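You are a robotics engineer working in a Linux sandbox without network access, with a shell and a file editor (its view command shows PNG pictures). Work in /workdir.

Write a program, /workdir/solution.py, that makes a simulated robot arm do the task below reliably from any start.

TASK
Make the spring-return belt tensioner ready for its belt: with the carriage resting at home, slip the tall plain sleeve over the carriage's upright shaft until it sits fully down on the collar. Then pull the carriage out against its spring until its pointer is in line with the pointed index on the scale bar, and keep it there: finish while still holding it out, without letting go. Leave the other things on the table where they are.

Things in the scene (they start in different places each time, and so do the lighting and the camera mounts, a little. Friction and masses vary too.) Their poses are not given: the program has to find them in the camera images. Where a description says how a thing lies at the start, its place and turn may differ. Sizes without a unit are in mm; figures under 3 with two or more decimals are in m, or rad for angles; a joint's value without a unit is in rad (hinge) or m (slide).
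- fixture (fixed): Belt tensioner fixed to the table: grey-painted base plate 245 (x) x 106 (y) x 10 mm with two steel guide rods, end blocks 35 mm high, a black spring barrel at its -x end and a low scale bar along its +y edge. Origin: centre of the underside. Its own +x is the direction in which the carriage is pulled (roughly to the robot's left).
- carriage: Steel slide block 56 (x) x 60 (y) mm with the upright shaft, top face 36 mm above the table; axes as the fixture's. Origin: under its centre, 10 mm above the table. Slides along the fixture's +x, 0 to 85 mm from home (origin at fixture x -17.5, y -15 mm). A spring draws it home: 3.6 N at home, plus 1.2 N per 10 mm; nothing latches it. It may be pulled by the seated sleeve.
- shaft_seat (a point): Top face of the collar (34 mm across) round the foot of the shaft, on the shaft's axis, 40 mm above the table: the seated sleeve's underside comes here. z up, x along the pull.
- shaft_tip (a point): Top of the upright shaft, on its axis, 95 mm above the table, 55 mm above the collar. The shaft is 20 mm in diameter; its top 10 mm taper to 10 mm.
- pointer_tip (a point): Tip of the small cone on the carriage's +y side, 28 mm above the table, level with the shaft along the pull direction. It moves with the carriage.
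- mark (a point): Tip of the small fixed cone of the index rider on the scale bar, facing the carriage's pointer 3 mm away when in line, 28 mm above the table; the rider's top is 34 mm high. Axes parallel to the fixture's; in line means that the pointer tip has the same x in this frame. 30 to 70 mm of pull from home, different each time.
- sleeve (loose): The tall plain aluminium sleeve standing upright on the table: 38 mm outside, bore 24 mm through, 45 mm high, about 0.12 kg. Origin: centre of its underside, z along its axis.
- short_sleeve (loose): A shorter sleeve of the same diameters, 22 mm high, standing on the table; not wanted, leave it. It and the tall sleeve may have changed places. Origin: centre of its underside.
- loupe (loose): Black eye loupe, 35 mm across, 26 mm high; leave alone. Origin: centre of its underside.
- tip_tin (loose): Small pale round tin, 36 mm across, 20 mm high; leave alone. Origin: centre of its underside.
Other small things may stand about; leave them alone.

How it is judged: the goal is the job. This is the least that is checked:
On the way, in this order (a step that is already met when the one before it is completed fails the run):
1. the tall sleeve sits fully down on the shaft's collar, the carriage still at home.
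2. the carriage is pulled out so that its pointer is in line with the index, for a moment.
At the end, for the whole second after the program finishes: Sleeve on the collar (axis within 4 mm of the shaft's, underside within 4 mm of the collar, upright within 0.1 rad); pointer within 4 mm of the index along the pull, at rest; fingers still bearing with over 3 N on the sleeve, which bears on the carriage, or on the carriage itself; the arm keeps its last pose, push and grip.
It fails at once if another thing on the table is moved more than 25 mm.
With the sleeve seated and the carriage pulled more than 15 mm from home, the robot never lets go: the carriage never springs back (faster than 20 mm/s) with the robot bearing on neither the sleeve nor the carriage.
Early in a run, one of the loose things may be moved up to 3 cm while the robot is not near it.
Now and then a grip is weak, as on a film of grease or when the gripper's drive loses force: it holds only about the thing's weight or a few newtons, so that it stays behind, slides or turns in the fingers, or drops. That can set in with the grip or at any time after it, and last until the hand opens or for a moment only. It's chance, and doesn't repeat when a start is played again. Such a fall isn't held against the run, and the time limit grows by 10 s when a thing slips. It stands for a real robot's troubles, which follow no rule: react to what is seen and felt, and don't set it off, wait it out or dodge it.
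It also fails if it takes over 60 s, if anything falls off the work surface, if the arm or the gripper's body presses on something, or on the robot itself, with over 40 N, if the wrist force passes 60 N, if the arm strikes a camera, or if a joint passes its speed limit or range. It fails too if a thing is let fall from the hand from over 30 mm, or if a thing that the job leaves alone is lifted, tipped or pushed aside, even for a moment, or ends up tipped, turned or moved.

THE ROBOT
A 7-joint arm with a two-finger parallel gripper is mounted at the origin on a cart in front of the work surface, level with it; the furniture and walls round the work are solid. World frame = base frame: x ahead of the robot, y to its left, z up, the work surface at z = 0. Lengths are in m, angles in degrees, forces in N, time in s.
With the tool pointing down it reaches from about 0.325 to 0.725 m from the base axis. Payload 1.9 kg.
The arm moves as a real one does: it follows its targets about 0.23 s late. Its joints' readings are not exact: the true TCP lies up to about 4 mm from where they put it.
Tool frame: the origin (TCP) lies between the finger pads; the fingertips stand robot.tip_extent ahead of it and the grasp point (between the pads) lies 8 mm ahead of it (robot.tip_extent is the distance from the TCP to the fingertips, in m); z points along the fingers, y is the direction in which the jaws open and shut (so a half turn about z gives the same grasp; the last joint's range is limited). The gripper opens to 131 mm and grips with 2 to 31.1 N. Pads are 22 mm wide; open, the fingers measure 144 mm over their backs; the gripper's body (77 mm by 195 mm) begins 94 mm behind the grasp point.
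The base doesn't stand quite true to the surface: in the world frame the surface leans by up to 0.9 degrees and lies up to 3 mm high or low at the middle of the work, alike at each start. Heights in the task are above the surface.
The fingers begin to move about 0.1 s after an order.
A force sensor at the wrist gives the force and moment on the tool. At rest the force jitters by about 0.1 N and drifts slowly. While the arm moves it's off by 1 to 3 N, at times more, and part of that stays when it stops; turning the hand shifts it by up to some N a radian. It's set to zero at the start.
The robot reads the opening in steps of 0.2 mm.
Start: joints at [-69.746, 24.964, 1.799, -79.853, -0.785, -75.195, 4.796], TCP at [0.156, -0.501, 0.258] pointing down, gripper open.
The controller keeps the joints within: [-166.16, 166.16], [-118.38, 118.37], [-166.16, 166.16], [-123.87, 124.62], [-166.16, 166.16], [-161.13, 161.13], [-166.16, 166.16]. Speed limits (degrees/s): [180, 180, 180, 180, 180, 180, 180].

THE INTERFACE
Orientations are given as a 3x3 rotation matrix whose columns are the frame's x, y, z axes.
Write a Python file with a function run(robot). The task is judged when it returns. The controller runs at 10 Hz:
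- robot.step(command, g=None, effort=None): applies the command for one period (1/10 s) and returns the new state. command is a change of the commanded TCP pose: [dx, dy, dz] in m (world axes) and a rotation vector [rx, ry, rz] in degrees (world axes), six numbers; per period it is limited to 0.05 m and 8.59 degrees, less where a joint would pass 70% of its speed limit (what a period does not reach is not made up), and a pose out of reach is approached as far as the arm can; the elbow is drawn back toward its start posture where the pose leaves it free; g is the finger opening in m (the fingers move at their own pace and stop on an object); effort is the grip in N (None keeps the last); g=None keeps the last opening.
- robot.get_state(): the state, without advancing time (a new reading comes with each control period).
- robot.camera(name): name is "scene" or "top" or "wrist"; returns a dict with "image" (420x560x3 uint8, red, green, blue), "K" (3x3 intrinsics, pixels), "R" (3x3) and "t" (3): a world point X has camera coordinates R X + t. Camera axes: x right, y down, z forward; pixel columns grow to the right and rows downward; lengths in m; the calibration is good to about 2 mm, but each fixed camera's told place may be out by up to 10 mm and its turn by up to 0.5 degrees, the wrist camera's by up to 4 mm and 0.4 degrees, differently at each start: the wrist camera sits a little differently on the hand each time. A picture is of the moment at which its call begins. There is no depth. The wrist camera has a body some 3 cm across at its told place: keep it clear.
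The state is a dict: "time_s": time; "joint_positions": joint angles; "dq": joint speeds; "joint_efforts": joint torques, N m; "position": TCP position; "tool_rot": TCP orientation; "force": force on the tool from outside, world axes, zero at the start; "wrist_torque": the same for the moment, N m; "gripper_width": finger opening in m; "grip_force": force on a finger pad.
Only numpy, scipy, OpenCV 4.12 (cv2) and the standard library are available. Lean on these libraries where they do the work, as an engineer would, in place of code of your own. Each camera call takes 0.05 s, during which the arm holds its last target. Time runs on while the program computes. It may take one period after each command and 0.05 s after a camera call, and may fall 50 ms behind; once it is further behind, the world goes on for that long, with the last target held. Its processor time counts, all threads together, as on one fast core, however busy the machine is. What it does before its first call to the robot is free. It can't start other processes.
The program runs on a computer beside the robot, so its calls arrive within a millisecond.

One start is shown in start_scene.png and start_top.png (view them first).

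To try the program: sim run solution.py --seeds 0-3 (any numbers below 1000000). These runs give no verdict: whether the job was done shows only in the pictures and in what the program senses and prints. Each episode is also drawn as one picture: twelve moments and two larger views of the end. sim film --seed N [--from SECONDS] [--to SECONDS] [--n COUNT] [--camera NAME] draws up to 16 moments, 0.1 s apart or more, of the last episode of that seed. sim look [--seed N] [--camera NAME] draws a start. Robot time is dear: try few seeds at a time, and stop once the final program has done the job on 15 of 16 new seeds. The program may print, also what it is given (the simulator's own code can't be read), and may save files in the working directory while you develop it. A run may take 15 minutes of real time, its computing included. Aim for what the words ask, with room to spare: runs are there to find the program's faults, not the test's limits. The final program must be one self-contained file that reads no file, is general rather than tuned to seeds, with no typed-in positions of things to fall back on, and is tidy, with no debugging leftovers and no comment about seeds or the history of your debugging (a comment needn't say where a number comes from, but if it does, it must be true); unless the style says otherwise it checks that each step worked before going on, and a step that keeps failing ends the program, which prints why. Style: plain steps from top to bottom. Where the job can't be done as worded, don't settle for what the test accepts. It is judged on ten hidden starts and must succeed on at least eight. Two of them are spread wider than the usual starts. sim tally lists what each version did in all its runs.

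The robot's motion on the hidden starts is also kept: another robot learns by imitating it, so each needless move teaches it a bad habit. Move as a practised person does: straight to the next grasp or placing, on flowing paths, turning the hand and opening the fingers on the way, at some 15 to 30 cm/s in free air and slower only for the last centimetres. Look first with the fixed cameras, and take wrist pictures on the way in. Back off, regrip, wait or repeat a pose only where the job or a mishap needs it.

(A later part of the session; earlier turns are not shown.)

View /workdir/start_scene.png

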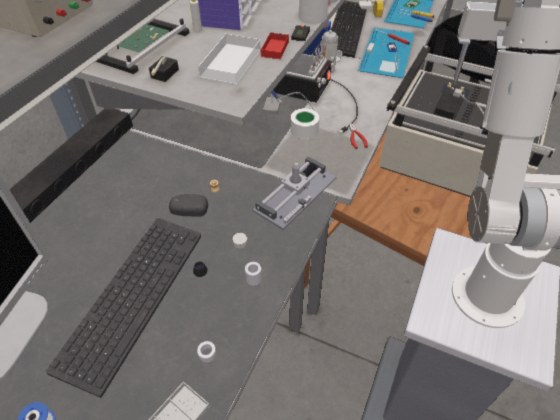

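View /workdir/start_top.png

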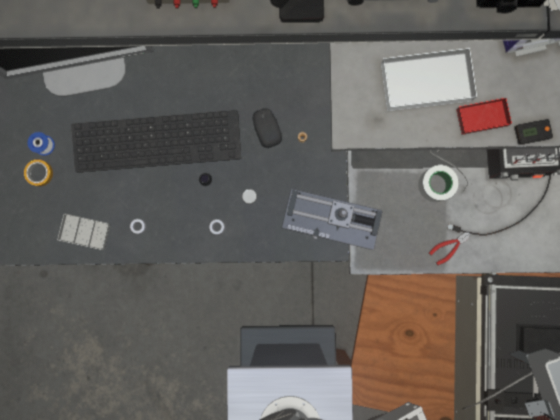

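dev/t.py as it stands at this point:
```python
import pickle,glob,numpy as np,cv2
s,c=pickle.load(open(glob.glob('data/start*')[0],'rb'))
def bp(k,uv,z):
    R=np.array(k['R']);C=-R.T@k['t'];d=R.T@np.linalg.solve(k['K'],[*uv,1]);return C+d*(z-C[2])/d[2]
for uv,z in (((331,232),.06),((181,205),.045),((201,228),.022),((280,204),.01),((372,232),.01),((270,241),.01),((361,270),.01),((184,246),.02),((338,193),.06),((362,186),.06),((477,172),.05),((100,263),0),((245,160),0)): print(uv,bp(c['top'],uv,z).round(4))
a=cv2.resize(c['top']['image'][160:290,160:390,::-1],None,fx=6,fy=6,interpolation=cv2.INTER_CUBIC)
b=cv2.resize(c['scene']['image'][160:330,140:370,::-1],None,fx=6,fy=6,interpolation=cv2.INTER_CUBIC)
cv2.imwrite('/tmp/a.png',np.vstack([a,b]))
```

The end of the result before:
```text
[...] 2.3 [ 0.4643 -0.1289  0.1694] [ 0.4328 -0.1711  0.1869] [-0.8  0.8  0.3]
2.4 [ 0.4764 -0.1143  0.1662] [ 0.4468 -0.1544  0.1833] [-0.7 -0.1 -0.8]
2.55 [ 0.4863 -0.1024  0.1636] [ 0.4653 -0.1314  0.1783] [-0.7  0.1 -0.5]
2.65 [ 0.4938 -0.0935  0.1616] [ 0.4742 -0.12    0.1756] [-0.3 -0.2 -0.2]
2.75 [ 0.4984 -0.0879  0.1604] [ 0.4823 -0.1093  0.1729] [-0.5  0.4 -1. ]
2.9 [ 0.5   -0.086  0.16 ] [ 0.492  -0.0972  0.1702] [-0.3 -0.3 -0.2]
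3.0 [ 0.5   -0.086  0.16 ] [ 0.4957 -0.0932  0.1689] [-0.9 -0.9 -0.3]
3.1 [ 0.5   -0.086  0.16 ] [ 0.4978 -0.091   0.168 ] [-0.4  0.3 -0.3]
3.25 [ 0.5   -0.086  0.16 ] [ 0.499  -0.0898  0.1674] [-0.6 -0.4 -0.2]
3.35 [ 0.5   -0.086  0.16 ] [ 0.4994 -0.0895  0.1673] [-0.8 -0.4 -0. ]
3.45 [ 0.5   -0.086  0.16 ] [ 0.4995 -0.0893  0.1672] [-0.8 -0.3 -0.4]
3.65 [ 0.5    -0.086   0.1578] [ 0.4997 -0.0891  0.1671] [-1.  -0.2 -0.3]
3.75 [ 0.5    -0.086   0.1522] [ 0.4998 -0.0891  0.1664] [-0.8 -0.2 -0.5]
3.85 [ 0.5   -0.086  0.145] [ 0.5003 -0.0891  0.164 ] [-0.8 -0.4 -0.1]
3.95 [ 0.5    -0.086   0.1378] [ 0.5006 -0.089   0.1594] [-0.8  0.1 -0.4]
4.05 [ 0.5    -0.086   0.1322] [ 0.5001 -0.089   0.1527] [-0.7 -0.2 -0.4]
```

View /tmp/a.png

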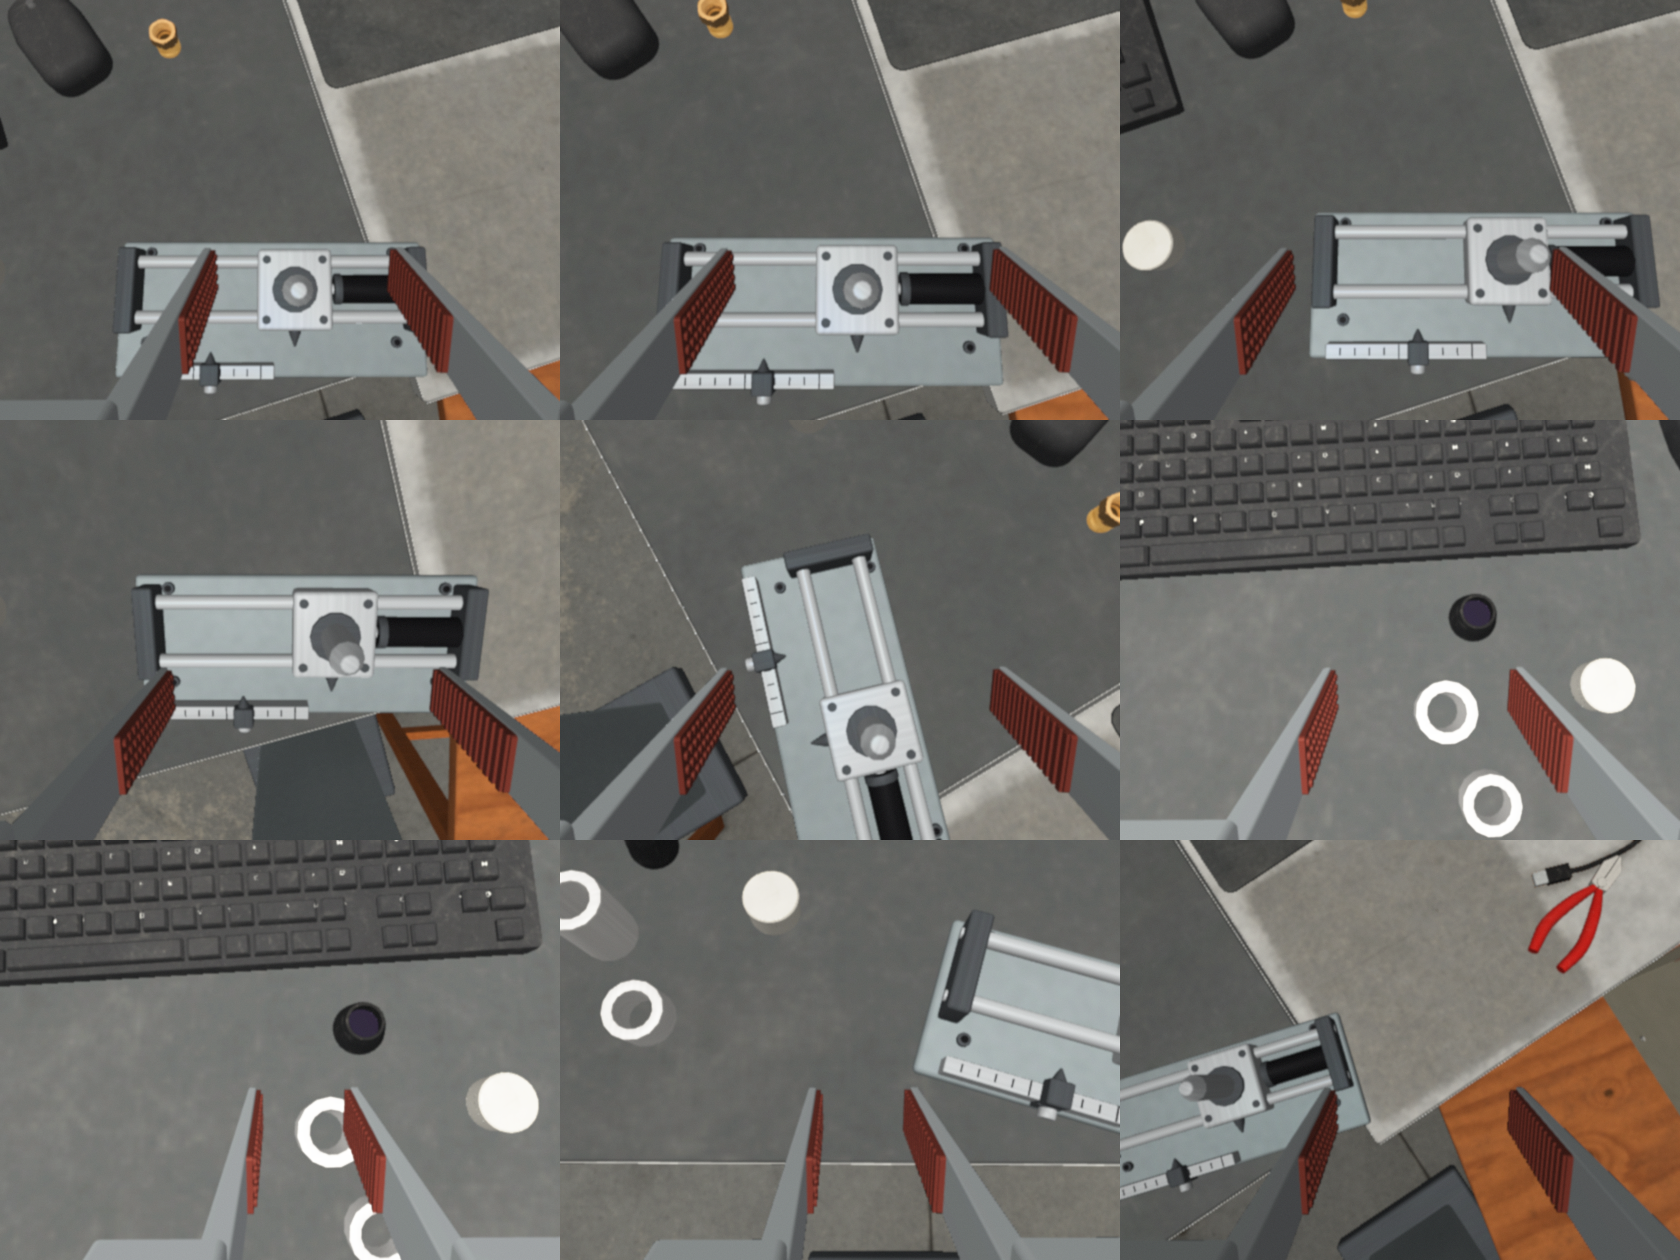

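```bash
cd /workdir; cat > dev/t.py <<'E'
import pickle,numpy as np,cv2
from scipy.optimize import least_squares
from scipy.spatial.transform import Rotation as Ro
np.set_printoptions(precision=4,suppress=True)
log,pics=pickle.load(open('data/cap1.pkl','rb'))
def proj(k,X):
    q=(X@k['R'].T+k['t'])@k['K'].T;return q[...,:2]/q[...,2:]
def blob(k,uv,r=5):
    g=cv2.cvtColor(k['image'],cv2.COLOR_RGB2GRAY).astype(np.float32);uv=np.array(uv,float)
    Y,X=np.mgrid[-r:r+1,-r:r+1];m=np.hypot(X,Y)<=r
    for _ in range(8):
        p=cv2.getRectSubPix(g,(2*r+1,2*r+1),tuple(uv));hi=np.percentile(p[m],85);w=np.clip(hi-.25*(hi-p[m].min())-p,0,None)*m
        uv+=[(w*X).sum()/w.sum(),(w*Y).sum()/w.sum()]
    return uv
F={'s1':{10:(266,259),11:(266,256),12:(357,228),13:(304,184),14:(286,350)},
's2':{10:(322,259),11:(328,256),12:(418,228),13:(368,184),14:(351,334)},
's3':{10:(266,319),11:(266,323),12:(356,294),13:(302,247),14:(272,287)},
's4':{10:(321,319),11:(327,323),12:(416,294),14:(335,272)},
'b1':{10:(396,342),11:(409,347)},'b2':{12:(223,319),14:(220,167),25:(404,199)}}
P={}
for n,o in F.items():
    ob=[(pics[i][2],blob(pics[i][2],uv,5 if n[0]=='s' else 9)) for i,uv in o.items()]
    r=least_squares(lambda X:np.concatenate([proj(k,X)-u for k,u in ob]),[.5,0,.03]);P[n]=r.x;print(n,r.x,r.fun.round(1))
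for a,b in('12','34','13','24'):print(a,b,np.linalg.norm(P['s'+a]-P['s'+b]))
c=sum(P['s'+a] for a in '1234')/4;ex=P['s1']+P['s3']-P['s2']-P['s4'];ex[2]=0;ex/=np.linalg.norm(ex);ey=np.cross([0,0,1],ex)
print(c,ex)
out=[]
for i,dz in((12,0),(11,0),(12,-.026)):
    X,Y=np.meshgrid(np.arange(150,-120,-.2),np.arange(-45,80,.2))
    W=c+(X[...,None]*ex+Y[...,None]*ey)/1000+[0,0,dz];uv=proj(pics[i][2],W).astype(np.float32)
    im=cv2.remap(pics[i][2]['image'][...,::-1],uv,None,cv2.INTER_CUBIC)
    for x in range(-110,150,10):
        for y in range(-40,80,10): cv2.circle(im,((150-x)*5,(y+45)*5),1,(0,0,255) if x%50 and y%50 else (0,255,0),-1)
    out.append(im)
cv2.imwrite('/tmp/a.png',np.vstack(out))
# kinematics
def fk(q,d,sg):
    R=np.eye(3);p=np.zeros(3)
    for i in range(7):
        R=R@Ro.from_euler('zy'[i%2],q[i]*sg[i],degrees=True).as_matrix()
        if i%2==0:p=p+R[:,2]*d[i//2]
    return p
sg=[1,1,1,-1,1,-1,1]
r=least_squares(lambda d:np.concatenate([fk(s['joint_positions'],d,sg)-s['position'] for _,s in log[::4]]),[.3,.4,.4,.4]);print(r.x,abs(r.fun).max())
E
python3 dev/t.py
```

View /tmp/a.png

```text
s1 [ 0.511  -0.0853  0.0087] [ 15.3  12.6  16.6  14.3   8.3  16.7  13.3   4.6  33.8 -60.6]
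s2 [ 0.5106 -0.1161  0.0404] [-0.2 -0.8 -0.4 -0.6  0.4 -0.8 -0.1 -0.3 -2.1  0.9]
s3 [ 0.4812 -0.0639  0.0398] [-0.1 -0.7 -0.5 -0.6  0.3 -0.7  0.1 -0.3 -2.2  0.7]
s4 [ 0.4826 -0.0963  0.0378] [-15.5 -16.1 -17.5 -17.7 -17.8 -17.1 -39.2  57.8]
b1 [ 0.4337 -0.1542  0.0155] [ 0.1 -0.2 -0.1  0.2]
b2 [0.4909 0.0313 0.0119] [ 0.1 -0.8 -1.2  0.5 -0.2 -0.3]
1 2 0.04429887199880887
3 4 0.0325177360702204
1 3 0.04813238834375596
2 4 0.03441570614521627
[ 0.4963 -0.0904  0.0317] [-0.0143  0.9999  0.    ]
[0.394  0.3368 0.3951 0.3176] 0.055040141458272324
```

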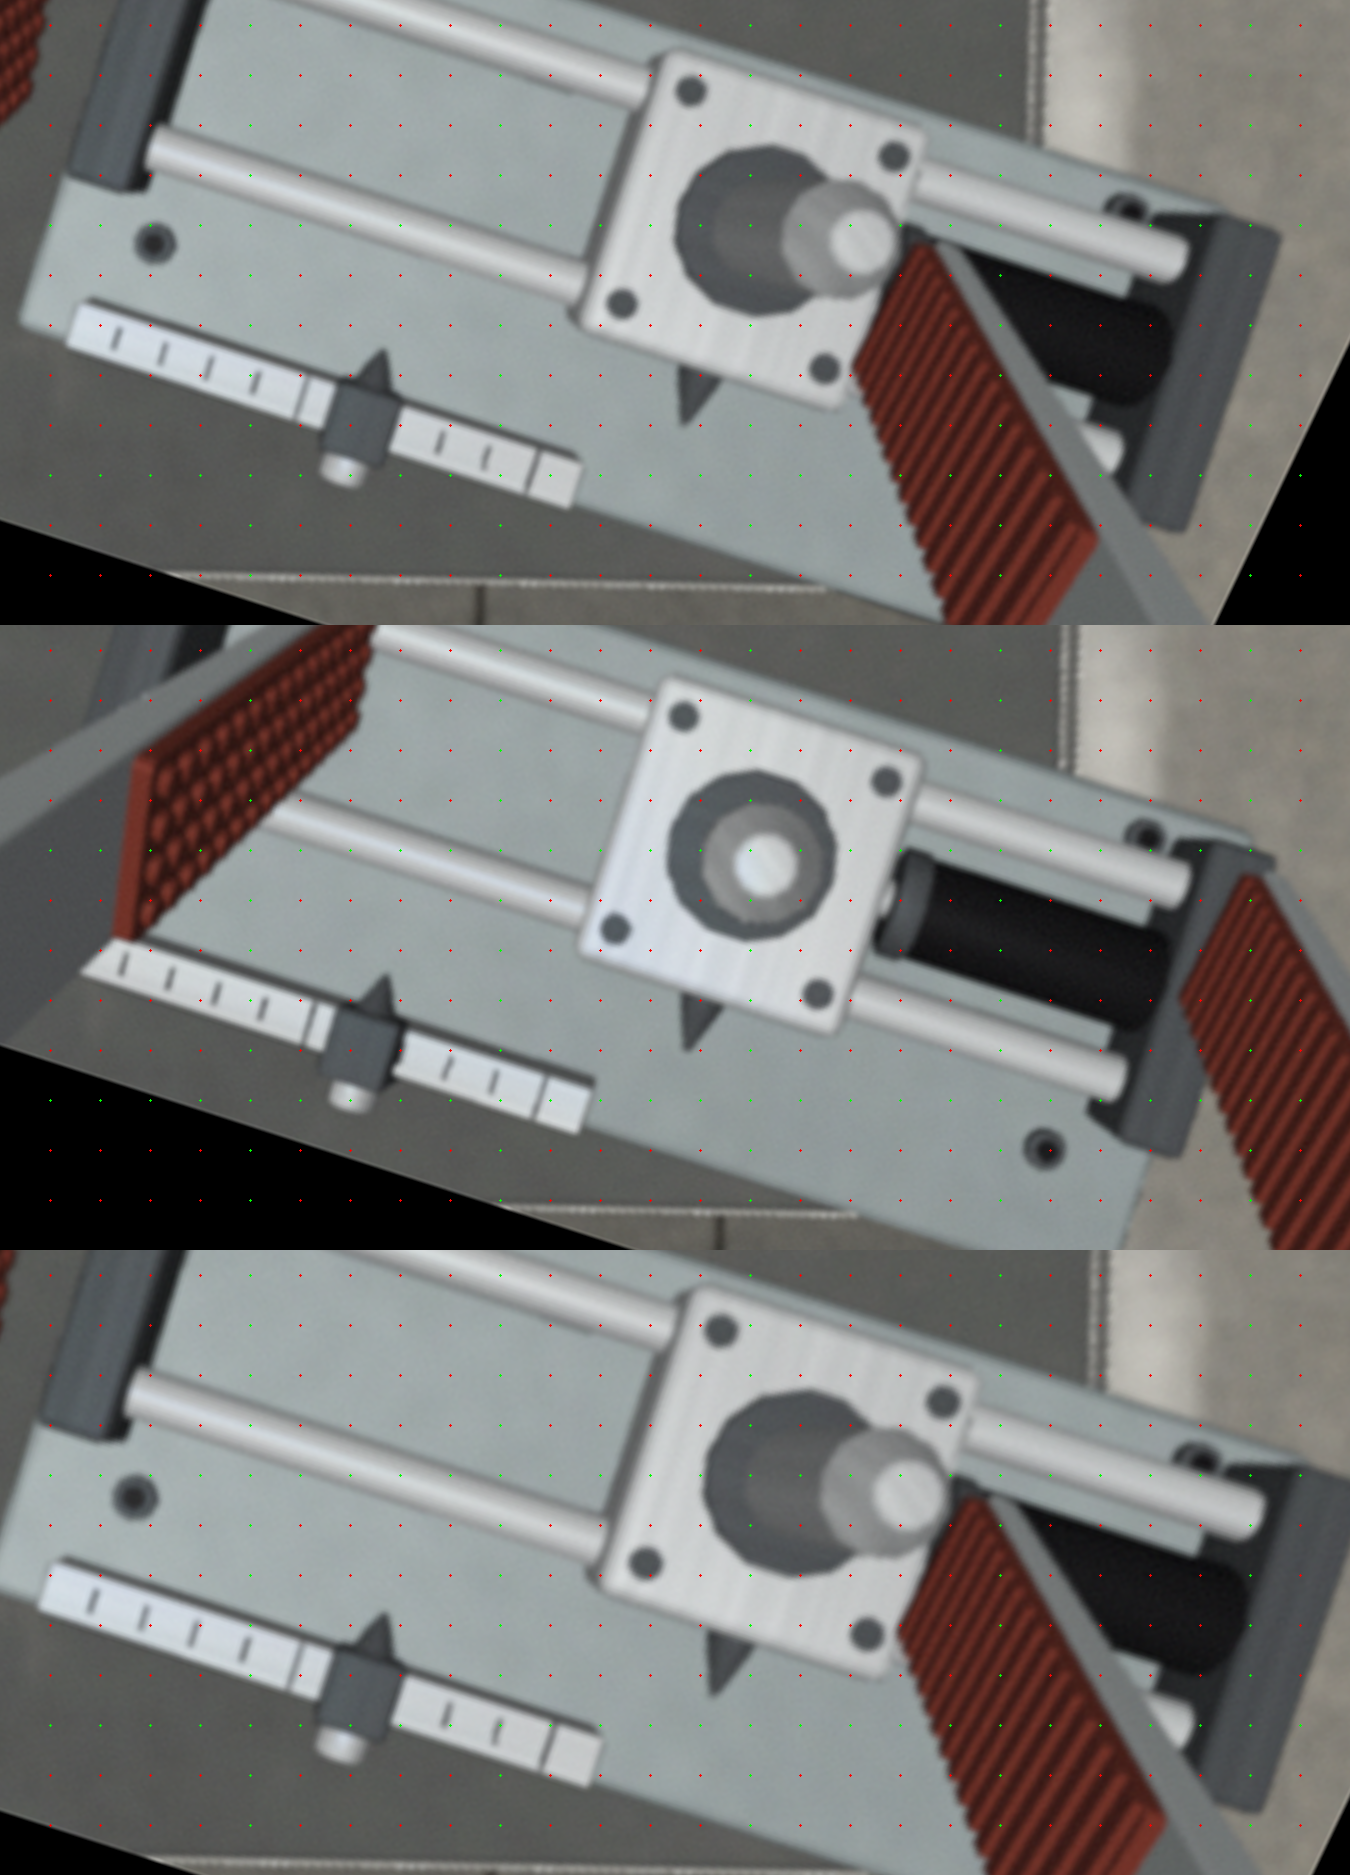

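```bash
cd /workdir; sed -i 's/,14:(286,350)//; s/,14:(351,334)//; s/,14:(272,287)//; s/,14:(335,272)//; s/^sg=\[1,1,1,-1,1,-1,1\]/import itertools/; $d' dev/t.py; cat >> dev/t.py <<'E'
for a,b in itertools.product((1,-1),(1,-1)):
    sg=[1,1,a,-1,b,-1,1]
    r=least_squares(lambda d:np.concatenate([fk(s['joint_positions'],d,sg)-s['position'] for _,s in log[::4]]),[.3,.4,.4,.4]);print(sg,r.x,abs(r.fun).max())
def fk2(q,d):
    R=np.eye(3);p=np.zeros(3)
    for i in range(7):
        R=R@Ro.from_euler('zy'[i%2],q[i]*[1,1,1,-1,1,-1,1][i],degrees=True).as_matrix();p=p+R@d[3*i:3*i+3]
    return p
r=least_squares(lambda d:np.concatenate([fk2(s['joint_positions'],d)-s['position'] for _,s in log[::3]]+[d*1e-4]),np.zeros(21));print(r.x.reshape(7,3),abs(r.fun).max())
E
python3 dev/t.py
```

View /tmp/a.png

View /workdir/pics/film_2_0.png

```text
s1 [ 0.5223 -0.0766  0.0384] [ 0.1 -0.1 -0.2  0.1  0.1  0.1  0.  -0.1]
s2 [ 0.5101 -0.1164  0.0388] [ 0.  -0.1 -0.1  0.1  0.2  0.1 -0.1 -0.1]
s3 [ 0.4806 -0.0638  0.0385] [ 0.1 -0.1 -0.3  0.1  0.1  0.1  0.1 -0.1]
s4 [ 0.4684 -0.1037  0.0377] [ 0.1 -0.2 -0.2  0.   0.   0.1]
b1 [ 0.4337 -0.1542  0.0155] [ 0.1 -0.2 -0.1  0.2]
b2 [0.4909 0.0313 0.0119] [ 0.1 -0.8 -1.2  0.5 -0.2 -0.3]
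1 2 0.04158905084000968
3 4 0.04173872261870652
1 3 0.04361676434307383
2 4 0.04358198835837922
[ 0.4954 -0.0901  0.0384] [0.2929 0.9561 0.    ]
[1, 1, 1, -1, 1, -1, 1] [0.394  0.3368 0.3951 0.3176] 0.055040141458272324
[1, 1, 1, -1, -1, -1, 1] [0.3829 0.3134 0.4275 0.2602] 0.11306311304929433
[1, 1, -1, -1, 1, -1, 1] [-0.8012  0.9019  0.1769 -0.2741] 0.2708984034177069
[1, 1, -1, -1, -1, -1, 1] [-0.8996  0.8673  0.2627 -0.4721] 0.31188728270003624
[[ 0.      0.0415  0.2818]
 [-0.      0.0415  0.2131]
 [ 0.     -0.0372  0.2131]
 [-0.     -0.0372  0.1763]
 [-0.     -0.0233  0.1763]
 [ 0.     -0.0233  0.1598]
 [-0.     -0.      0.1598]] 2.8181997176688248e-05
```

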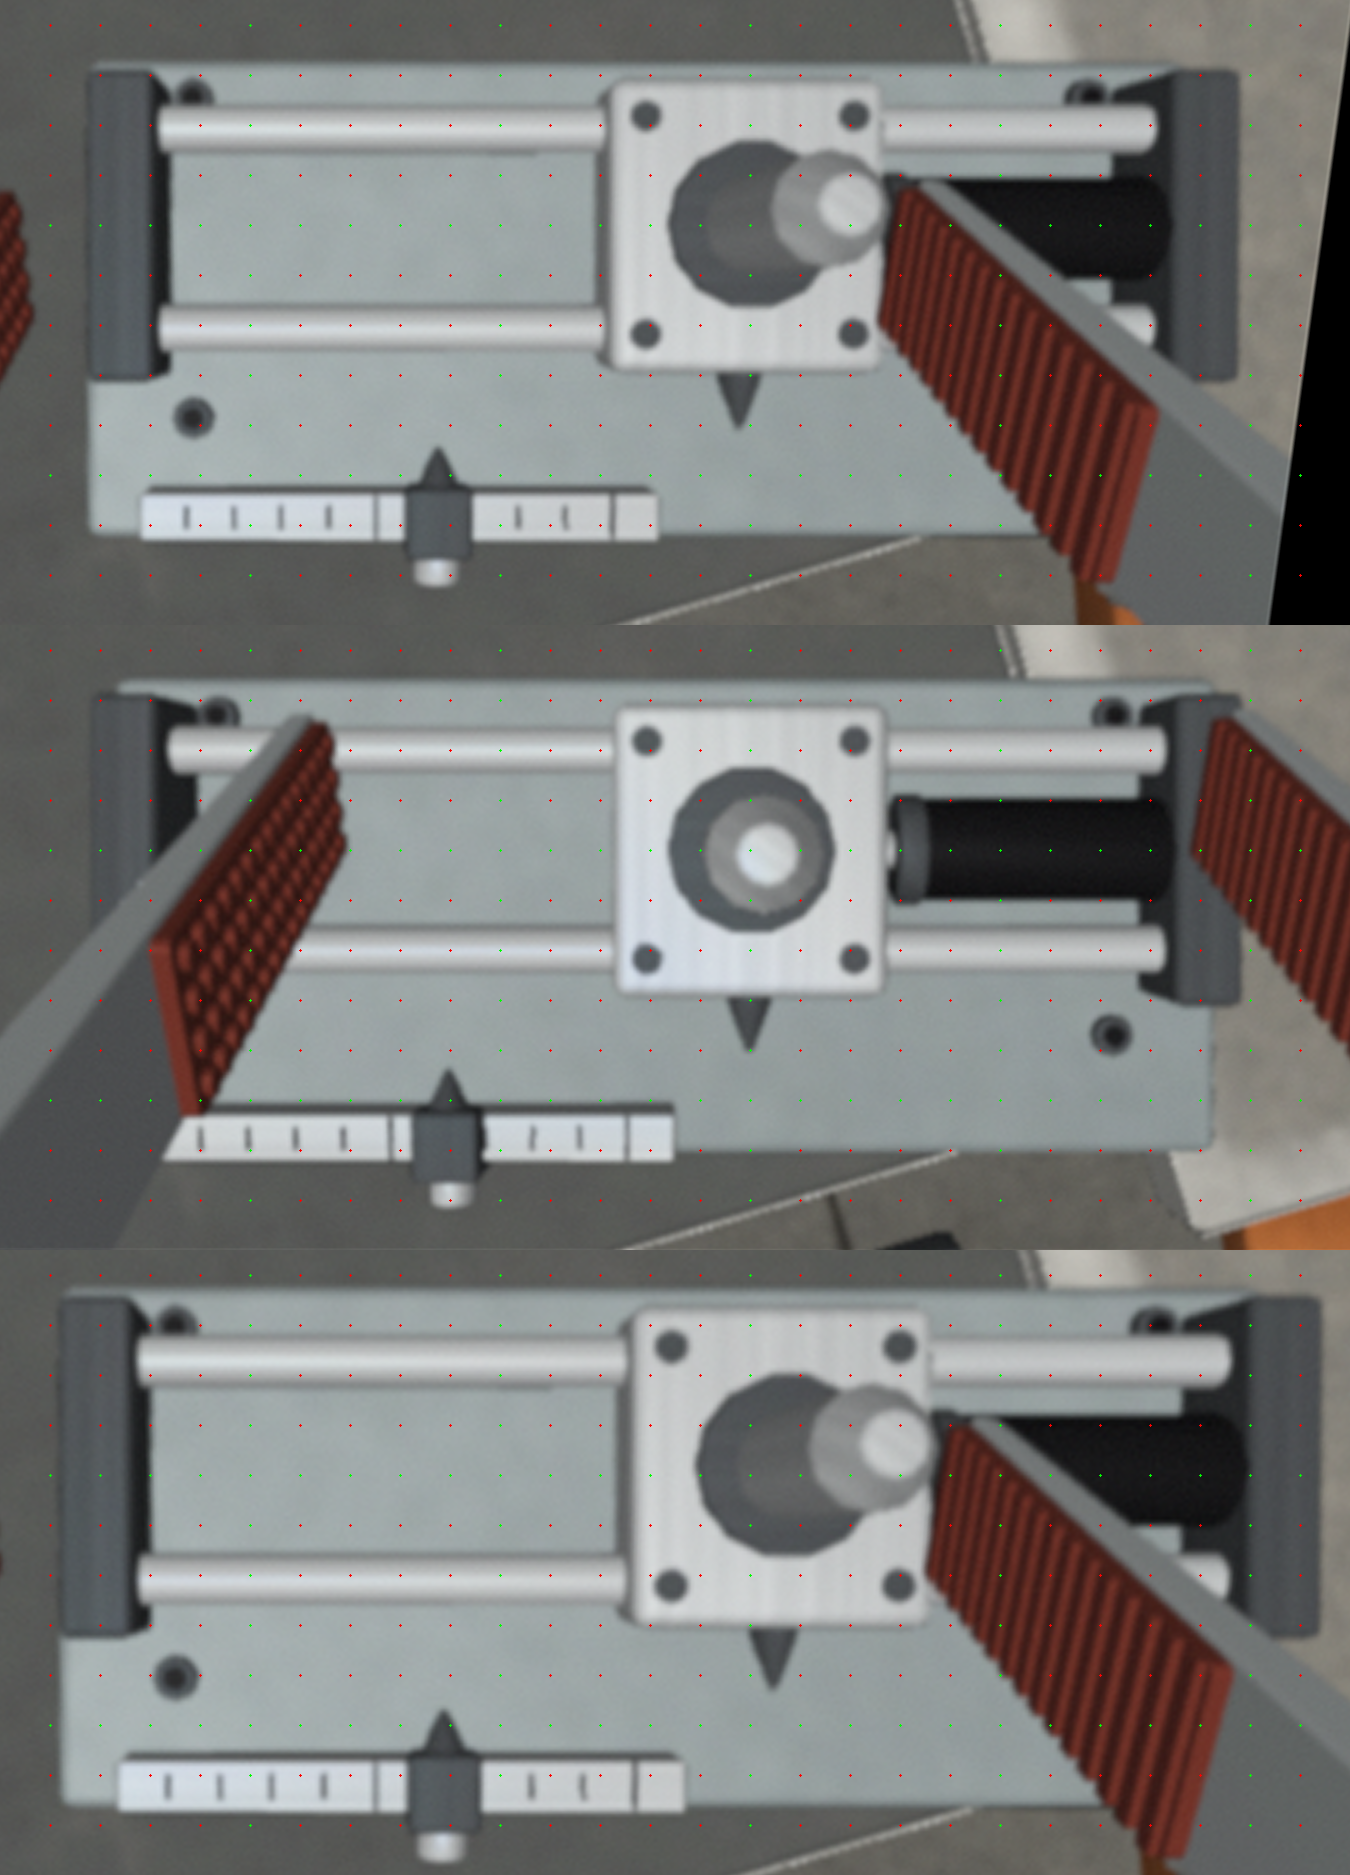

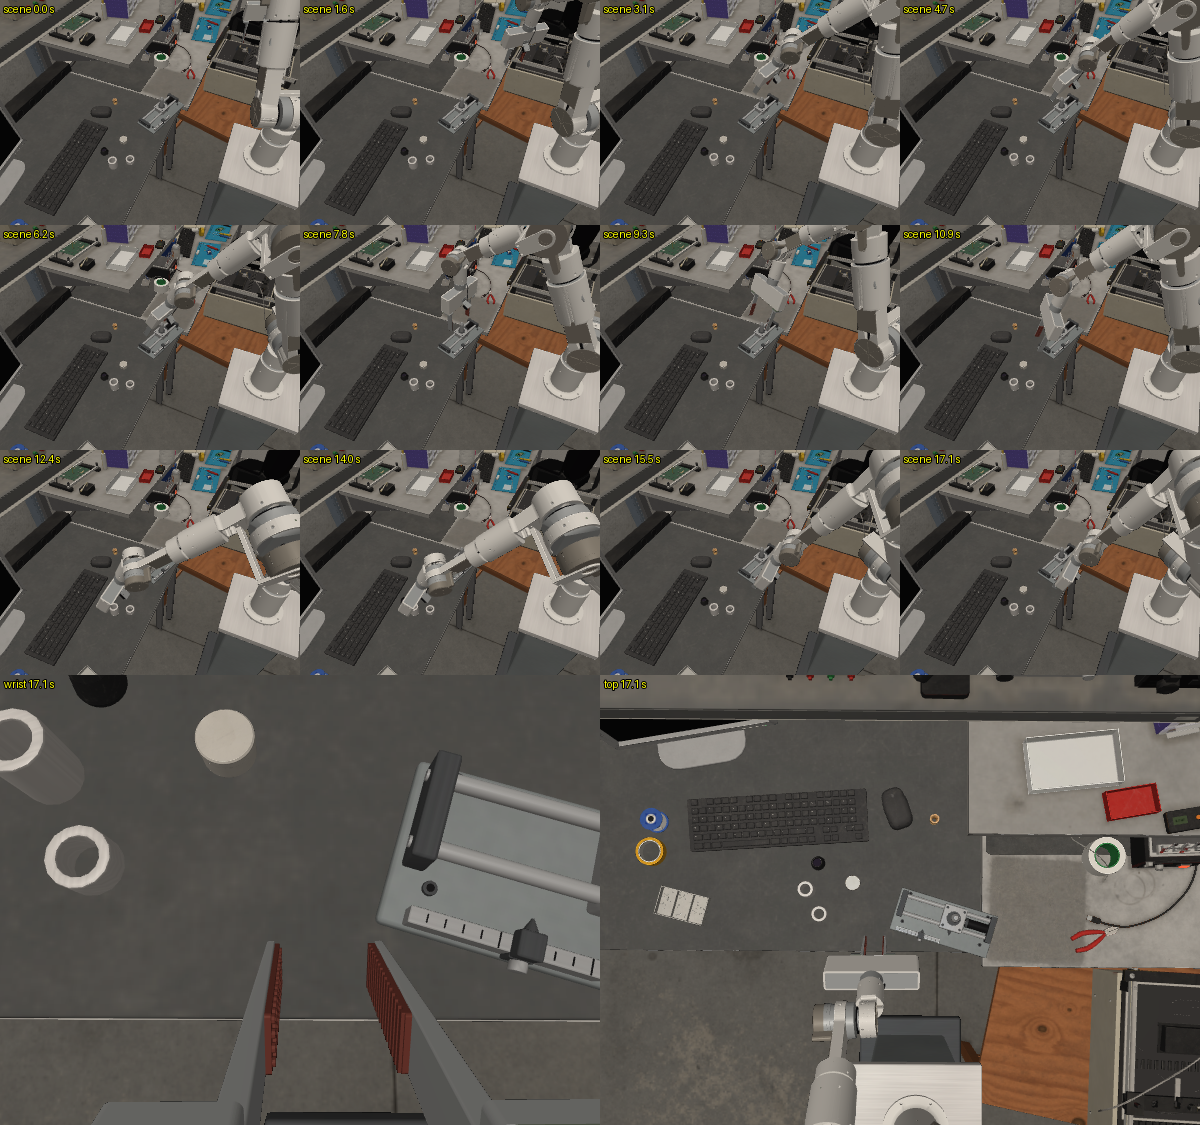

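```bash
cd /workdir; cat > dev/vision.py <<'E'
"""Slip the tall sleeve over the tensioner's shaft, pull the carriage to the index and hold it.

The jaws close along the pull, so a finger pushes the sleeve and the spring is not held by
friction. The hand leans about the jaw axis, so the wrist camera sees the pointer and the index
past the held sleeve. Lengths are in m and angles in degrees unless marked mm.
"""
from collections import namedtuple

import cv2
import numpy as np
from scipy.interpolate import BSpline
from scipy.optimize import least_squares
from scipy.spatial.transform import Rotation

cv2.setNumThreads(1)

MM = 0.001
UP = np.array([0.0, 0.0, 1.0])

# The parts. Heights are above the table; x and y are from the shaft, in the fixture's axes.
SLEEVE_HEIGHT, SHORT_HEIGHT = 0.045, 0.022
SLEEVE_RADIUS, BORE_RADIUS, SHAFT_RADIUS = 0.019, 0.012, 0.010
SEAT_HEIGHT, TIP_HEIGHT, CONE_HEIGHT, SCREW_HEIGHT = 0.040, 0.095, 0.028, 0.0365
SCREWS = np.array([[x, y, SCREW_HEIGHT] for x in (-0.021, 0.021) for y in (-0.022, 0.022)])
POINTER_Y, INDEX_Y = 0.042, 0.045


class Failure(Exception):
    """A step that cannot be completed."""


def turn(axis, angle):
    return Rotation.from_euler(axis, angle, degrees=True).as_matrix()


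def level_distance(a, b):
    return float(np.hypot(*(a - b)[:2]))


class Fixture(namedtuple("Fixture", "foot yaw")):
    """foot: the point of the table under the shaft at home; yaw: the heading of the pull."""

    @property
    def axes(self):
        return turn("z", self.yaw)

    def point(self, local):
        return self.foot + np.asarray(local) @ self.axes.T


# ---------------------------------------------------------------- seeing

class Picture:
    """A calibrated grey picture, with a mask of the part that shows the scene."""

    def __init__(self, shot):
        self.grey = cv2.cvtColor(shot["image"], cv2.COLOR_RGB2GRAY).astype(np.float32)
        self.clear = np.ones(self.grey.shape, np.uint8)
        self.matrix = np.asarray(shot["K"]) @ np.column_stack([shot["R"], shot["t"]])
        self.eye = -np.asarray(shot["R"]).T @ shot["t"]

    def project(self, points):
        q = points @ self.matrix[:, :3].T + self.matrix[:, 3]
        return q[..., :2] / q[..., 2:]

    def sample(self, points):
        """Grey value and visibility at a two-dimensional array of world points."""
        pixels = self.project(points).astype(np.float32)
        grey = cv2.remap(self.grey, pixels, None, cv2.INTER_LINEAR, borderMode=cv2.BORDER_REPLICATE)
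        return grey, cv2.remap(self.clear, pixels, None, cv2.INTER_NEAREST) > 0

    def hide(self, corners):
        """Mask out what lies behind a convex body."""
        cv2.fillConvexPoly(self.clear, cv2.convexHull(self.project(corners).astype(np.int32)), 0)

    def hide_fingers(self, state):
        half = state["gripper_width"] / 2
        for side in (-1, 1):
            corners = [[x, side * (half + y), z]
                       for z, back in ((0.020, 0.008), (-0.075, 0.019))
                       for y in (-0.002, back) for x in (-0.013, 0.013)]
            self.hide(state["position"] + np.array(corners) @ state["tool_rot"].T)

    def match(self, template, cell, centre, axes, reach, least, seen=0.9):
        """Search a level plane, within reach (x, y) of centre: [(score, point)], best first."""
        nx, ny = (np.ceil(np.asarray(reach) / cell) + np.array(template.shape[::-1]) // 2).astype(int)
        corner = centre - axes[:, :2] @ [nx * cell, ny * cell]
        plane = np.vstack([np.column_stack([axes[:, :2] * cell, corner]), [0, 0, 1]])
        warp = dict(M=self.matrix @ plane, dsize=(2 * nx + 1, 2 * ny + 1),
                    flags=cv2.INTER_LINEAR | cv2.WARP_INVERSE_MAP)
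        grey = cv2.warpPerspective(self.grey, borderMode=cv2.BORDER_REPLICATE, **warp)
        clear = cv2.warpPerspective(self.clear, **warp)
        score = cv2.matchTemplate(grey, template, cv2.TM_CCOEFF_NORMED)
        peaks = (score >= least) & (score == cv2.dilate(score, np.ones((7, 7), np.uint8)))
        rows, cols = template.shape
        found = []
        for r, c in np.argwhere(peaks[1:-1, 1:-1]) + 1:
            window = np.s_[r:r + rows, c:c + cols]
            if clear[window].mean() >= seen and grey[window].std() > 3:
                at = [c + cols // 2 + vertex(*score[r, c - 1:c + 2]),
                      r + rows // 2 + vertex(*score[r - 1:r + 2, c])]
                found.append((float(score[r, c]), corner + axes[:, :2] @ at * cell))
        return sorted(found, key=lambda hit: -hit[0])


def vertex(before, peak, after):
    """Where the parabola through three samples peaks, in samples from the middle one."""
    return (after - before) / np.maximum(2 * (2 * peak - before - after), 1e-6)


def draw(shade, half_x, half_y, cell, blur):
    """A template of the pattern shade(x, y); all lengths in mm."""
    nx, ny = round(half_x / cell), round(half_y / cell)
    y, x = np.mgrid[-5 * ny - 2:5 * ny + 3, -5 * nx - 2:5 * nx + 3] * cell / 5
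    fine = cv2.GaussianBlur(shade(x, y).astype(np.float32), (0, 0), 5 * blur / cell)
    return fine[2::5, 2::5].copy()


def ring_shade(x, y):
    return abs(np.hypot(x, y) - 15.5) < 3.5


def carriage_shade(x, y):
    return (np.hypot(x, y) > 17) & (np.hypot(abs(x) - 21, abs(y) - 22) > 3)


def fixture_shade(x, y):
    """The tensioner from above with its carriage at home, about the middle of its plate."""
    sx, sy = x + 17.5, y + 15
    return np.select(
        [np.hypot(sx, sy) < 10,                             # shaft
         (abs(sx) < 28) & (abs(sy) < 30),                   # carriage
         (abs(abs(x) - 110) < 7) & (abs(sy) < 32),          # end blocks
         (sx < 0) & (x > -104) & (abs(sy) < 10),            # spring barrel
         (abs(x) < 104) & (abs(abs(sy) - 21) < 5)],         # guide rods
        [0.55, 0.35 + 0.45 * carriage_shade(sx, sy), 0.3, 0.1, 0.75], 0.58)


FIXTURE = draw(fixture_shade, 120, 51, 3, 2)
RING_FAR = draw(ring_shade, 24, 24, 2, 2)
RING_NEAR = draw(ring_shade, 22, 22, 1, 1.2)
CARRIAGE = draw(carriage_shade, 26, 27, 1, 1)
SCREW = draw(lambda x, y: np.hypot(x, y) > 3, 4.5, 4.5, 0.5, 0.6)
CONE = draw(lambda x, y: abs(x) > 0.42 * (y + 3), 5, 4, 0.5, 0.5)


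def find_fixture(top):
    """The tensioner's rough pose, from the top camera."""
    def best(yaws, centre, reach):
        hits = [(score, yaw, point) for yaw in yaws for score, point in
                top.match(FIXTURE, 3 * MM, centre, turn("z", yaw), (reach, reach), 0.3)[:1]]
        if not hits:
            raise Failure("the top camera does not show the tensioner")
        return max(hits, key=lambda hit: hit[0])

    _, yaw, middle = best(range(30, 151, 6), np.r_[top.eye[:2], CONE_HEIGHT], 0.40)
    _, yaw, middle = best(range(yaw - 5, yaw + 6), middle, 0.02)
    return Fixture(middle + turn("z", yaw) @ [-0.0175, -0.015, -CONE_HEIGHT], yaw)


def find_sleeves(top, scene):
    """Rough centres of the two sleeves' top faces from the fixed cameras, the taller first."""
    centre = np.r_[top.eye[:2], (SLEEVE_HEIGHT + SHORT_HEIGHT) / 2]
    sleeves = []
    for _, point in top.match(RING_FAR, 2 * MM, centre, np.eye(3), (0.35, 0.60), 0.7)[:2]:
        twins = [p for _, p in scene.match(RING_FAR, 2 * MM, point, np.eye(3), (0.05, 0.05), 0.5)]
        height = point[2]
        if twins:
            twin = min(twins, key=lambda p: level_distance(p, point))
            meet = cv2.triangulatePoints(top.matrix, scene.matrix, top.project(point), scene.project(twin))
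            height = meet[2, 0] / meet[3, 0]
        sleeves.append((height, np.r_[point[:2], SLEEVE_HEIGHT]))
    if not sleeves:
        raise Failure("the top camera shows no sleeve")
    return [rim for _, rim in sorted(sleeves, key=lambda sleeve: -sleeve[0])]


def measure_carriage(picture, guess):
    """The fixture's pose from the four screws of the carriage at home, or None."""
    middle = guess.point([0, 0, SCREW_HEIGHT])
    hits = picture.match(CARRIAGE, MM, middle, guess.axes, (0.04, 0.04), 0.45, seen=0.8)
    if not hits:
        return None
    rough = Fixture(hits[0][1] - SCREW_HEIGHT * UP, guess.yaw)
    screws = [picture.match(SCREW, MM / 2, point, rough.axes, (0.006, 0.006), 0.8)
              for point in rough.point(SCREWS)]
    if not all(screws):
        return None
    pixels = picture.project(np.array([screw[0][1] for screw in screws]))
    fit = least_squares(lambda v: (picture.project(Fixture(v[:3], v[3]).point(SCREWS)) - pixels).ravel(),
                        np.r_[rough.foot, rough.yaw], method="lm")
    return Fixture(fit.x[:3], fit.x[3]) if abs(fit.fun).max() < 0.6 else None


def measure_cone(picture, fixture, tip_y, near, reach):
    """How far along the pull the pointer (POINTER_Y) or the index (INDEX_Y) stands, or None."""
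    side = 1 if tip_y == INDEX_Y else -1
    centre = fixture.point([near, tip_y + side * 0.003, CONE_HEIGHT])
    hits = picture.match(CONE, MM / 2, centre, side * fixture.axes, (reach, 0.004), 0.75, seen=0.8)
    return float((hits[0][1] - fixture.foot) @ fixture.axes[:, 0]) if hits else None


def measure_rim(picture, guess):
    """Centre of a sleeve's bright top face close to guess, its height from its size; or None."""
    angles = np.radians(np.arange(0, 360, 5))
    rays = np.column_stack([np.cos(angles), np.sin(angles), np.zeros_like(angles)])
    radii = np.arange(8, 23.1, 0.25) * MM
    mid_radius = (SLEEVE_RADIUS + BORE_RADIUS) / 2
    each = np.arange(len(rays))
    centre = guess
    for _ in range(3):
        grey, clear = picture.sample(centre + rays[:, None] * radii[:, None])
        slope = np.gradient(cv2.GaussianBlur(grey, (9, 1), 1.5), axis=1)
        good, edges = clear[:, len(radii) // 2], []
        for rise in (slope, -slope):
            at = rise[:, 1:-1].argmax(axis=1) + 1
            good = good & (rise[each, at] > 1.5)
            fine = vertex(rise[each, at - 1], rise[each, at], rise[each, at + 1])
            edges.append(radii[at] + np.clip(fine, -1, 1) * 0.25 * MM)
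        good &= abs(edges[1] - edges[0] - (SLEEVE_RADIUS - BORE_RADIUS)) < 1.6 * MM
        middle = (edges[0] + edges[1]) / 2
        design = np.column_stack([rays[:, :2], np.ones(len(rays))])
        for limit in (1.0 * MM, 0.5 * MM, 0.5 * MM):
            if good.sum() < 0.45 * len(rays):
                return None
            circle = np.linalg.lstsq(design[good], middle[good], rcond=None)[0]
            good &= abs(design @ circle - middle) < limit
        centre = picture.eye + (centre + np.r_[circle[:2], 0] - picture.eye) * mid_radius / circle[2]
    return centre


def find_rims(picture, near, reach):
    """Top-face centres of the upright sleeves within reach of a point."""
    hits = picture.match(RING_NEAR, MM, near, np.eye(3), (reach, reach), 0.5, seen=0.7)
    rims = [measure_rim(picture, point) for _, point in hits[:3]]
    return [rim for rim in rims if rim is not None]
E
for s in $(seq 6 21); do sim look --seed $s --camera top >/dev/null; done
cat > dev/t2.py <<'E'
import sys,pickle,glob,time;sys.path.insert(0,'dev')
from vision import *
np.set_printoptions(precision=4,suppress=True)
s,c=pickle.load(open(glob.glob('data/start*')[0],'rb'))
t=time.time();top=Picture(c['top']);f=find_fixture(top);print(f,time.time()-t);sl=find_sleeves(top,Picture(c['scene']));print(sl,time.time()-t)
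for fn in sorted(glob.glob('pics/look_*'),key=lambda n:int(n[10:-4]))[7:]:
    k=dict(c['top']);k['image']=cv2.imread(fn)[...,::-1].copy();p=Picture(k);g=find_fixture(p)
    sc=p.match(FIXTURE,3*MM,g.foot+[0,0,.028],g.axes,(.4,.4),.2)
    print(fn,g.foot[:2],g.yaw,[round(a,2) for a,_ in sc[:2]],[(round(a,2),b[:2].round(2)) for a,b in p.match(RING_FAR,2*MM,np.r_[p.eye[:2],.033],np.eye(3),(.35,.6),.4)[:3]])
log,pics=pickle.load(open('data/cap1.pkl','rb'));out=[]
for i,(n,s,k,_) in enumerate(pics):
    t=time.time();p=Picture(k);p.hide_fingers(s);m=measure_carriage(p,f)
    print(i,n,s['position'],m,m and (measure_cone(p,m,INDEX_Y,.05,.03),measure_cone(p,m,POINTER_Y,0,.01)),find_rims(p,sl[0],.08),round(time.time()-t,3))
    if i in(11,24):
        im=k['image'][...,::-1].copy();cv2.drawContours(im,cv2.findContours(p.clear,1,1)[0],-1,(0,255,0));out.append(im)
cv2.imwrite('/tmp/a.png',np.hstack(out))
E
python3 dev/t2.py
```

View /tmp/a.png

```text
Fixture(foot=array([ 0.5042, -0.0877,  0.    ]), yaw=73) 0.16950011253356934
[array([0.5729, 0.2866, 0.045 ]), array([0.5159, 0.2359, 0.045 ])] 0.18185710906982422
pics/look_8.png [ 0.5042 -0.0876] 73 [0.89, 0.43] [(0.99, array([0.57, 0.29])), (0.96, array([0.52, 0.24])), (0.57, array([0.59, 0.16]))]
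pics/look_9.png [ 0.5992 -0.1052] 107 [0.89, 0.34] [(0.98, array([0.57, 0.14])), (0.97, array([0.56, 0.38])), (0.57, array([0.65, 0.19]))]
pics/look_10.png [ 0.6226 -0.1657] 78 [0.87, 0.41] [(0.98, array([0.54, 0.21])), (0.97, array([0.57, 0.34])), (0.53, array([0.64, 0.18]))]
pics/look_11.png [ 0.5448 -0.1749] 93 [0.86, 0.38] [(0.98, array([0.6 , 0.35])), (0.97, array([0.52, 0.16])), (0.55, array([0.66, 0.12]))]
pics/look_12.png [ 0.5429 -0.0582] 77 [0.89, 0.42] [(0.98, array([0.48, 0.42])), (0.97, array([0.52, 0.2 ])), (0.58, array([0.6 , 0.16]))]
pics/look_13.png [0.5605 0.0306] 84 [0.88, 0.47] [(0.98, array([0.51, 0.39])), (0.96, array([0.47, 0.28])), (0.56, array([0.72, 0.63]))]
pics/look_14.png [ 0.5703 -0.1621] 84 [0.9, 0.38] [(0.97, array([0.61, 0.31])), (0.96, array([0.56, 0.23])), (0.57, array([0.76, 0.63]))]
pics/look_15.png [ 0.6048 -0.0367] 81 [0.89, 0.37] [(0.99, array([0.54, 0.38])), (0.97, array([0.6, 0.3])), (0.6, array([0.63, 0.19]))]
pics/look_16.png [0.5661 0.0247] 101 [0.88, 0.48] [(0.98, array([0.61, 0.26])), (0.97, array([0.47, 0.2 ])), (0.56, array([0.63, 0.19]))]
pics/look_17.png [ 0.599 -0.156] 99 [0.9, 0.39] [(0.99, array([0.56, 0.27])), (0.96, array([0.47, 0.21])), (0.57, array([0.75, 0.61]))]
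pics/look_18.png [ 0.5142 -0.2115] 79 [0.87, 0.4] [(0.98, array([0.56, 0.39])), (0.97, array([0.54, 0.23])), (0.53, array([0.64, 0.18]))]
pics/look_19.png [ 0.4838 -0.1767] 73 [0.9, 0.44] [(0.97, array([0.54, 0.27])), (0.96, array([0.5 , 0.36])), (0.54, array([0.6 , 0.15]))]
pics/look_20.png [0.5831 0.0038] 77 [0.88, 0.38] [(0.98, array([0.64, 0.34])), (0.96, array([0.51, 0.35])), (0.55, array([0.75, 0.63]))]
pics/look_21.png [ 0.5526 -0.0697] 83 [0.91, 0.37] [(0.97, array([0.48, 0.26])), (0.97, array([0.53, 0.38])), (0.56, array([0.75, 0.63]))]
pics/look_22.png [ 0.57   -0.2542] 103 [0.86, 0.42] [(0.99, array([0.45, 0.26])), (0.98, array([0.49, 0.4 ])), (0.59, array([0.6 , 0.12]))]
pics/look_23.png [0.5606 0.0063] 75 [0.87, 0.47] [(0.99, array([0.64, 0.31])), (0.97, array([0.54, 0.35])), (0.57, array([0.74, 0.63]))]
pics/look_24.png [ 0.5498 -0.1838] 85 [0.9, 0.4] [(0.97, array([0.53, 0.26])), (0.95, array([0.5 , 0.37])), (0.56, array([0.74, 0.62]))]
pics/look_25.png [ 0.5716 -0.1718] 87 [0.83, 0.38] [(0.99, array([0.49, 0.4 ])), (0.98, array([0.52, 0.21])), (0.58, array([0.64, 0.16]))]
pics/look_26.png [ 0.5285 -0.1367] 77 [0.88, 0.41] [(0.98, array([0.5 , 0.23])), (0.95, array([0.57, 0.4 ])), (0.52, array([0.64, 0.16]))]
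pics/look_27.png [ 0.6193 -0.0654] 76 [0.89, 0.43] [(0.97, array([0.5 , 0.26])), (0.96, array([0.54, 0.37])), (0.57, array([0.72, 0.63]))]
pics/look_28.png [ 0.5215 -0.1269] 92 [0.85, 0.39] [(0.96, array([0.51, 0.18])), (0.92, array([0.55, 0.26])), (0.57, array([0.65, 0.15]))]
pics/look_29.png [ 0.5816 -0.139 ] 75 [0.87, 0.4] [(0.98, array([0.54, 0.21])), (0.96, array([0.54, 0.43])), (0.56, array([0.73, 0.64]))]
0 mv [ 0.1584 -0.497   0.2531] None None [] 0.004
1 mv [ 0.1794 -0.4729  0.251 ] None None [] 0.003
2 mv [ 0.2208 -0.4243  0.241 ] None None [] 0.003
3 mv [ 0.2754 -0.3597  0.2273] None None [] 0.003
4 mv [ 0.3359 -0.2876  0.2117] None None [] 0.003
5 mv [ 0.3951 -0.2169  0.1968] Fixture(foot=array([ 0.4953, -0.0886,  0.001 ]), yaw=np.float64(73.0941172382001)) (0.06248533478286118, 2.793004363774229e-05) [] 0.007
6 mv [ 0.4468 -0.1544  0.1833] None None [] 0.003
7 mv [ 0.4823 -0.1093  0.1729] Fixture(foot=array([ 0.4953, -0.0899, -0.001 ]), yaw=np.float64(72.96967487900405)) (None, 1.8070120364414726e-05) [] 0.007
8 mv [ 0.4978 -0.091   0.168 ] Fixture(foot=array([ 0.4953, -0.0901, -0.0009]), yaw=np.float64(72.98930816926254)) (0.06250002393988871, -3.3068039920315036e-06) [] 0.007
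9 mv [ 0.4995 -0.0893  0.1672] Fixture(foot=array([ 0.4953, -0.0902, -0.001 ]), yaw=np.float64(72.91080647370711)) (0.062461864642798896, -6.93557113409337e-05) [] 0.006
10 st [ 0.4996 -0.0893  0.1672] Fixture(foot=array([ 0.4953, -0.0902, -0.001 ]), yaw=np.float64(72.94926278183037)) (0.06252366251498462, -1.4798400923606234e-05) [] 0.006
11 st [ 0.4995 -0.089   0.1372] Fixture(foot=array([ 0.4954, -0.0904, -0.0009]), yaw=np.float64(72.99004320808439)) (0.06253676264733075, -1.510596368462144e-05) [] 0.006
12 st [ 0.4997 -0.0235  0.1371] None None [] 0.004
13 st [ 0.4997 -0.0627  0.137 ] Fixture(foot=array([ 0.4946, -0.0902, -0.0005]), yaw=np.float64(72.79344575836083)) (0.06277343662083149, -0.00010627788305282669) [] 0.006
14 st [ 0.4996 -0.0634  0.1372] Fixture(foot=array([ 0.4974, -0.091 , -0.0006]), yaw=np.float64(73.05211538938487)) (0.06248651872389018, -5.006163567303635e-05) [] 0.007
15 mv [ 0.5012 -0.0593  0.1367] Fixture(foot=array([ 0.4974, -0.091 , -0.0008]), yaw=np.float64(73.07377810247968)) (0.06252737049758432, -5.1421597599974776e-05) [] 0.006
16 mv [ 0.5077 -0.0273  0.1347] Fixture(foot=array([ 0.4971, -0.0911, -0.001 ]), yaw=np.float64(73.04113211508721)) (0.06251371572166681, -7.861472666264288e-05) [] 0.006
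17 mv [0.5201 0.0318 0.1311] None None [array([0.5078, 0.2351, 0.0154])] 0.006
18 mv [0.5341 0.1049 0.1263] None None [array([0.5663, 0.2641, 0.0388]), array([0.5072, 0.2336, 0.015 ])] 0.007
19 mv [0.5487 0.18   0.1207] None None [array([0.5659, 0.2627, 0.0388])] 0.006
20 mv [0.5608 0.2425 0.1168] None None [array([0.5656, 0.2619, 0.0392]), array([0.5066, 0.2313, 0.0154])] 0.008
21 mv [0.5669 0.2778 0.1145] None None [array([0.5654, 0.2616, 0.0398]), array([0.5065, 0.2309, 0.0155])] 0.007
22 mv [0.5701 0.2806 0.1162] None None [array([0.5654, 0.2616, 0.0399]), array([0.5065, 0.2309, 0.0156])] 0.008
23 st [0.5707 0.2812 0.117 ] None None [array([0.5654, 0.2615, 0.0398]), array([0.5064, 0.2308, 0.0154])] 0.006
24 st [0.5705 0.2808 0.0915] None None [] 0.003
25 st [0.4405 0.0977 0.0783] None None [array([0.5087, 0.2336, 0.0166])] 0.006
```

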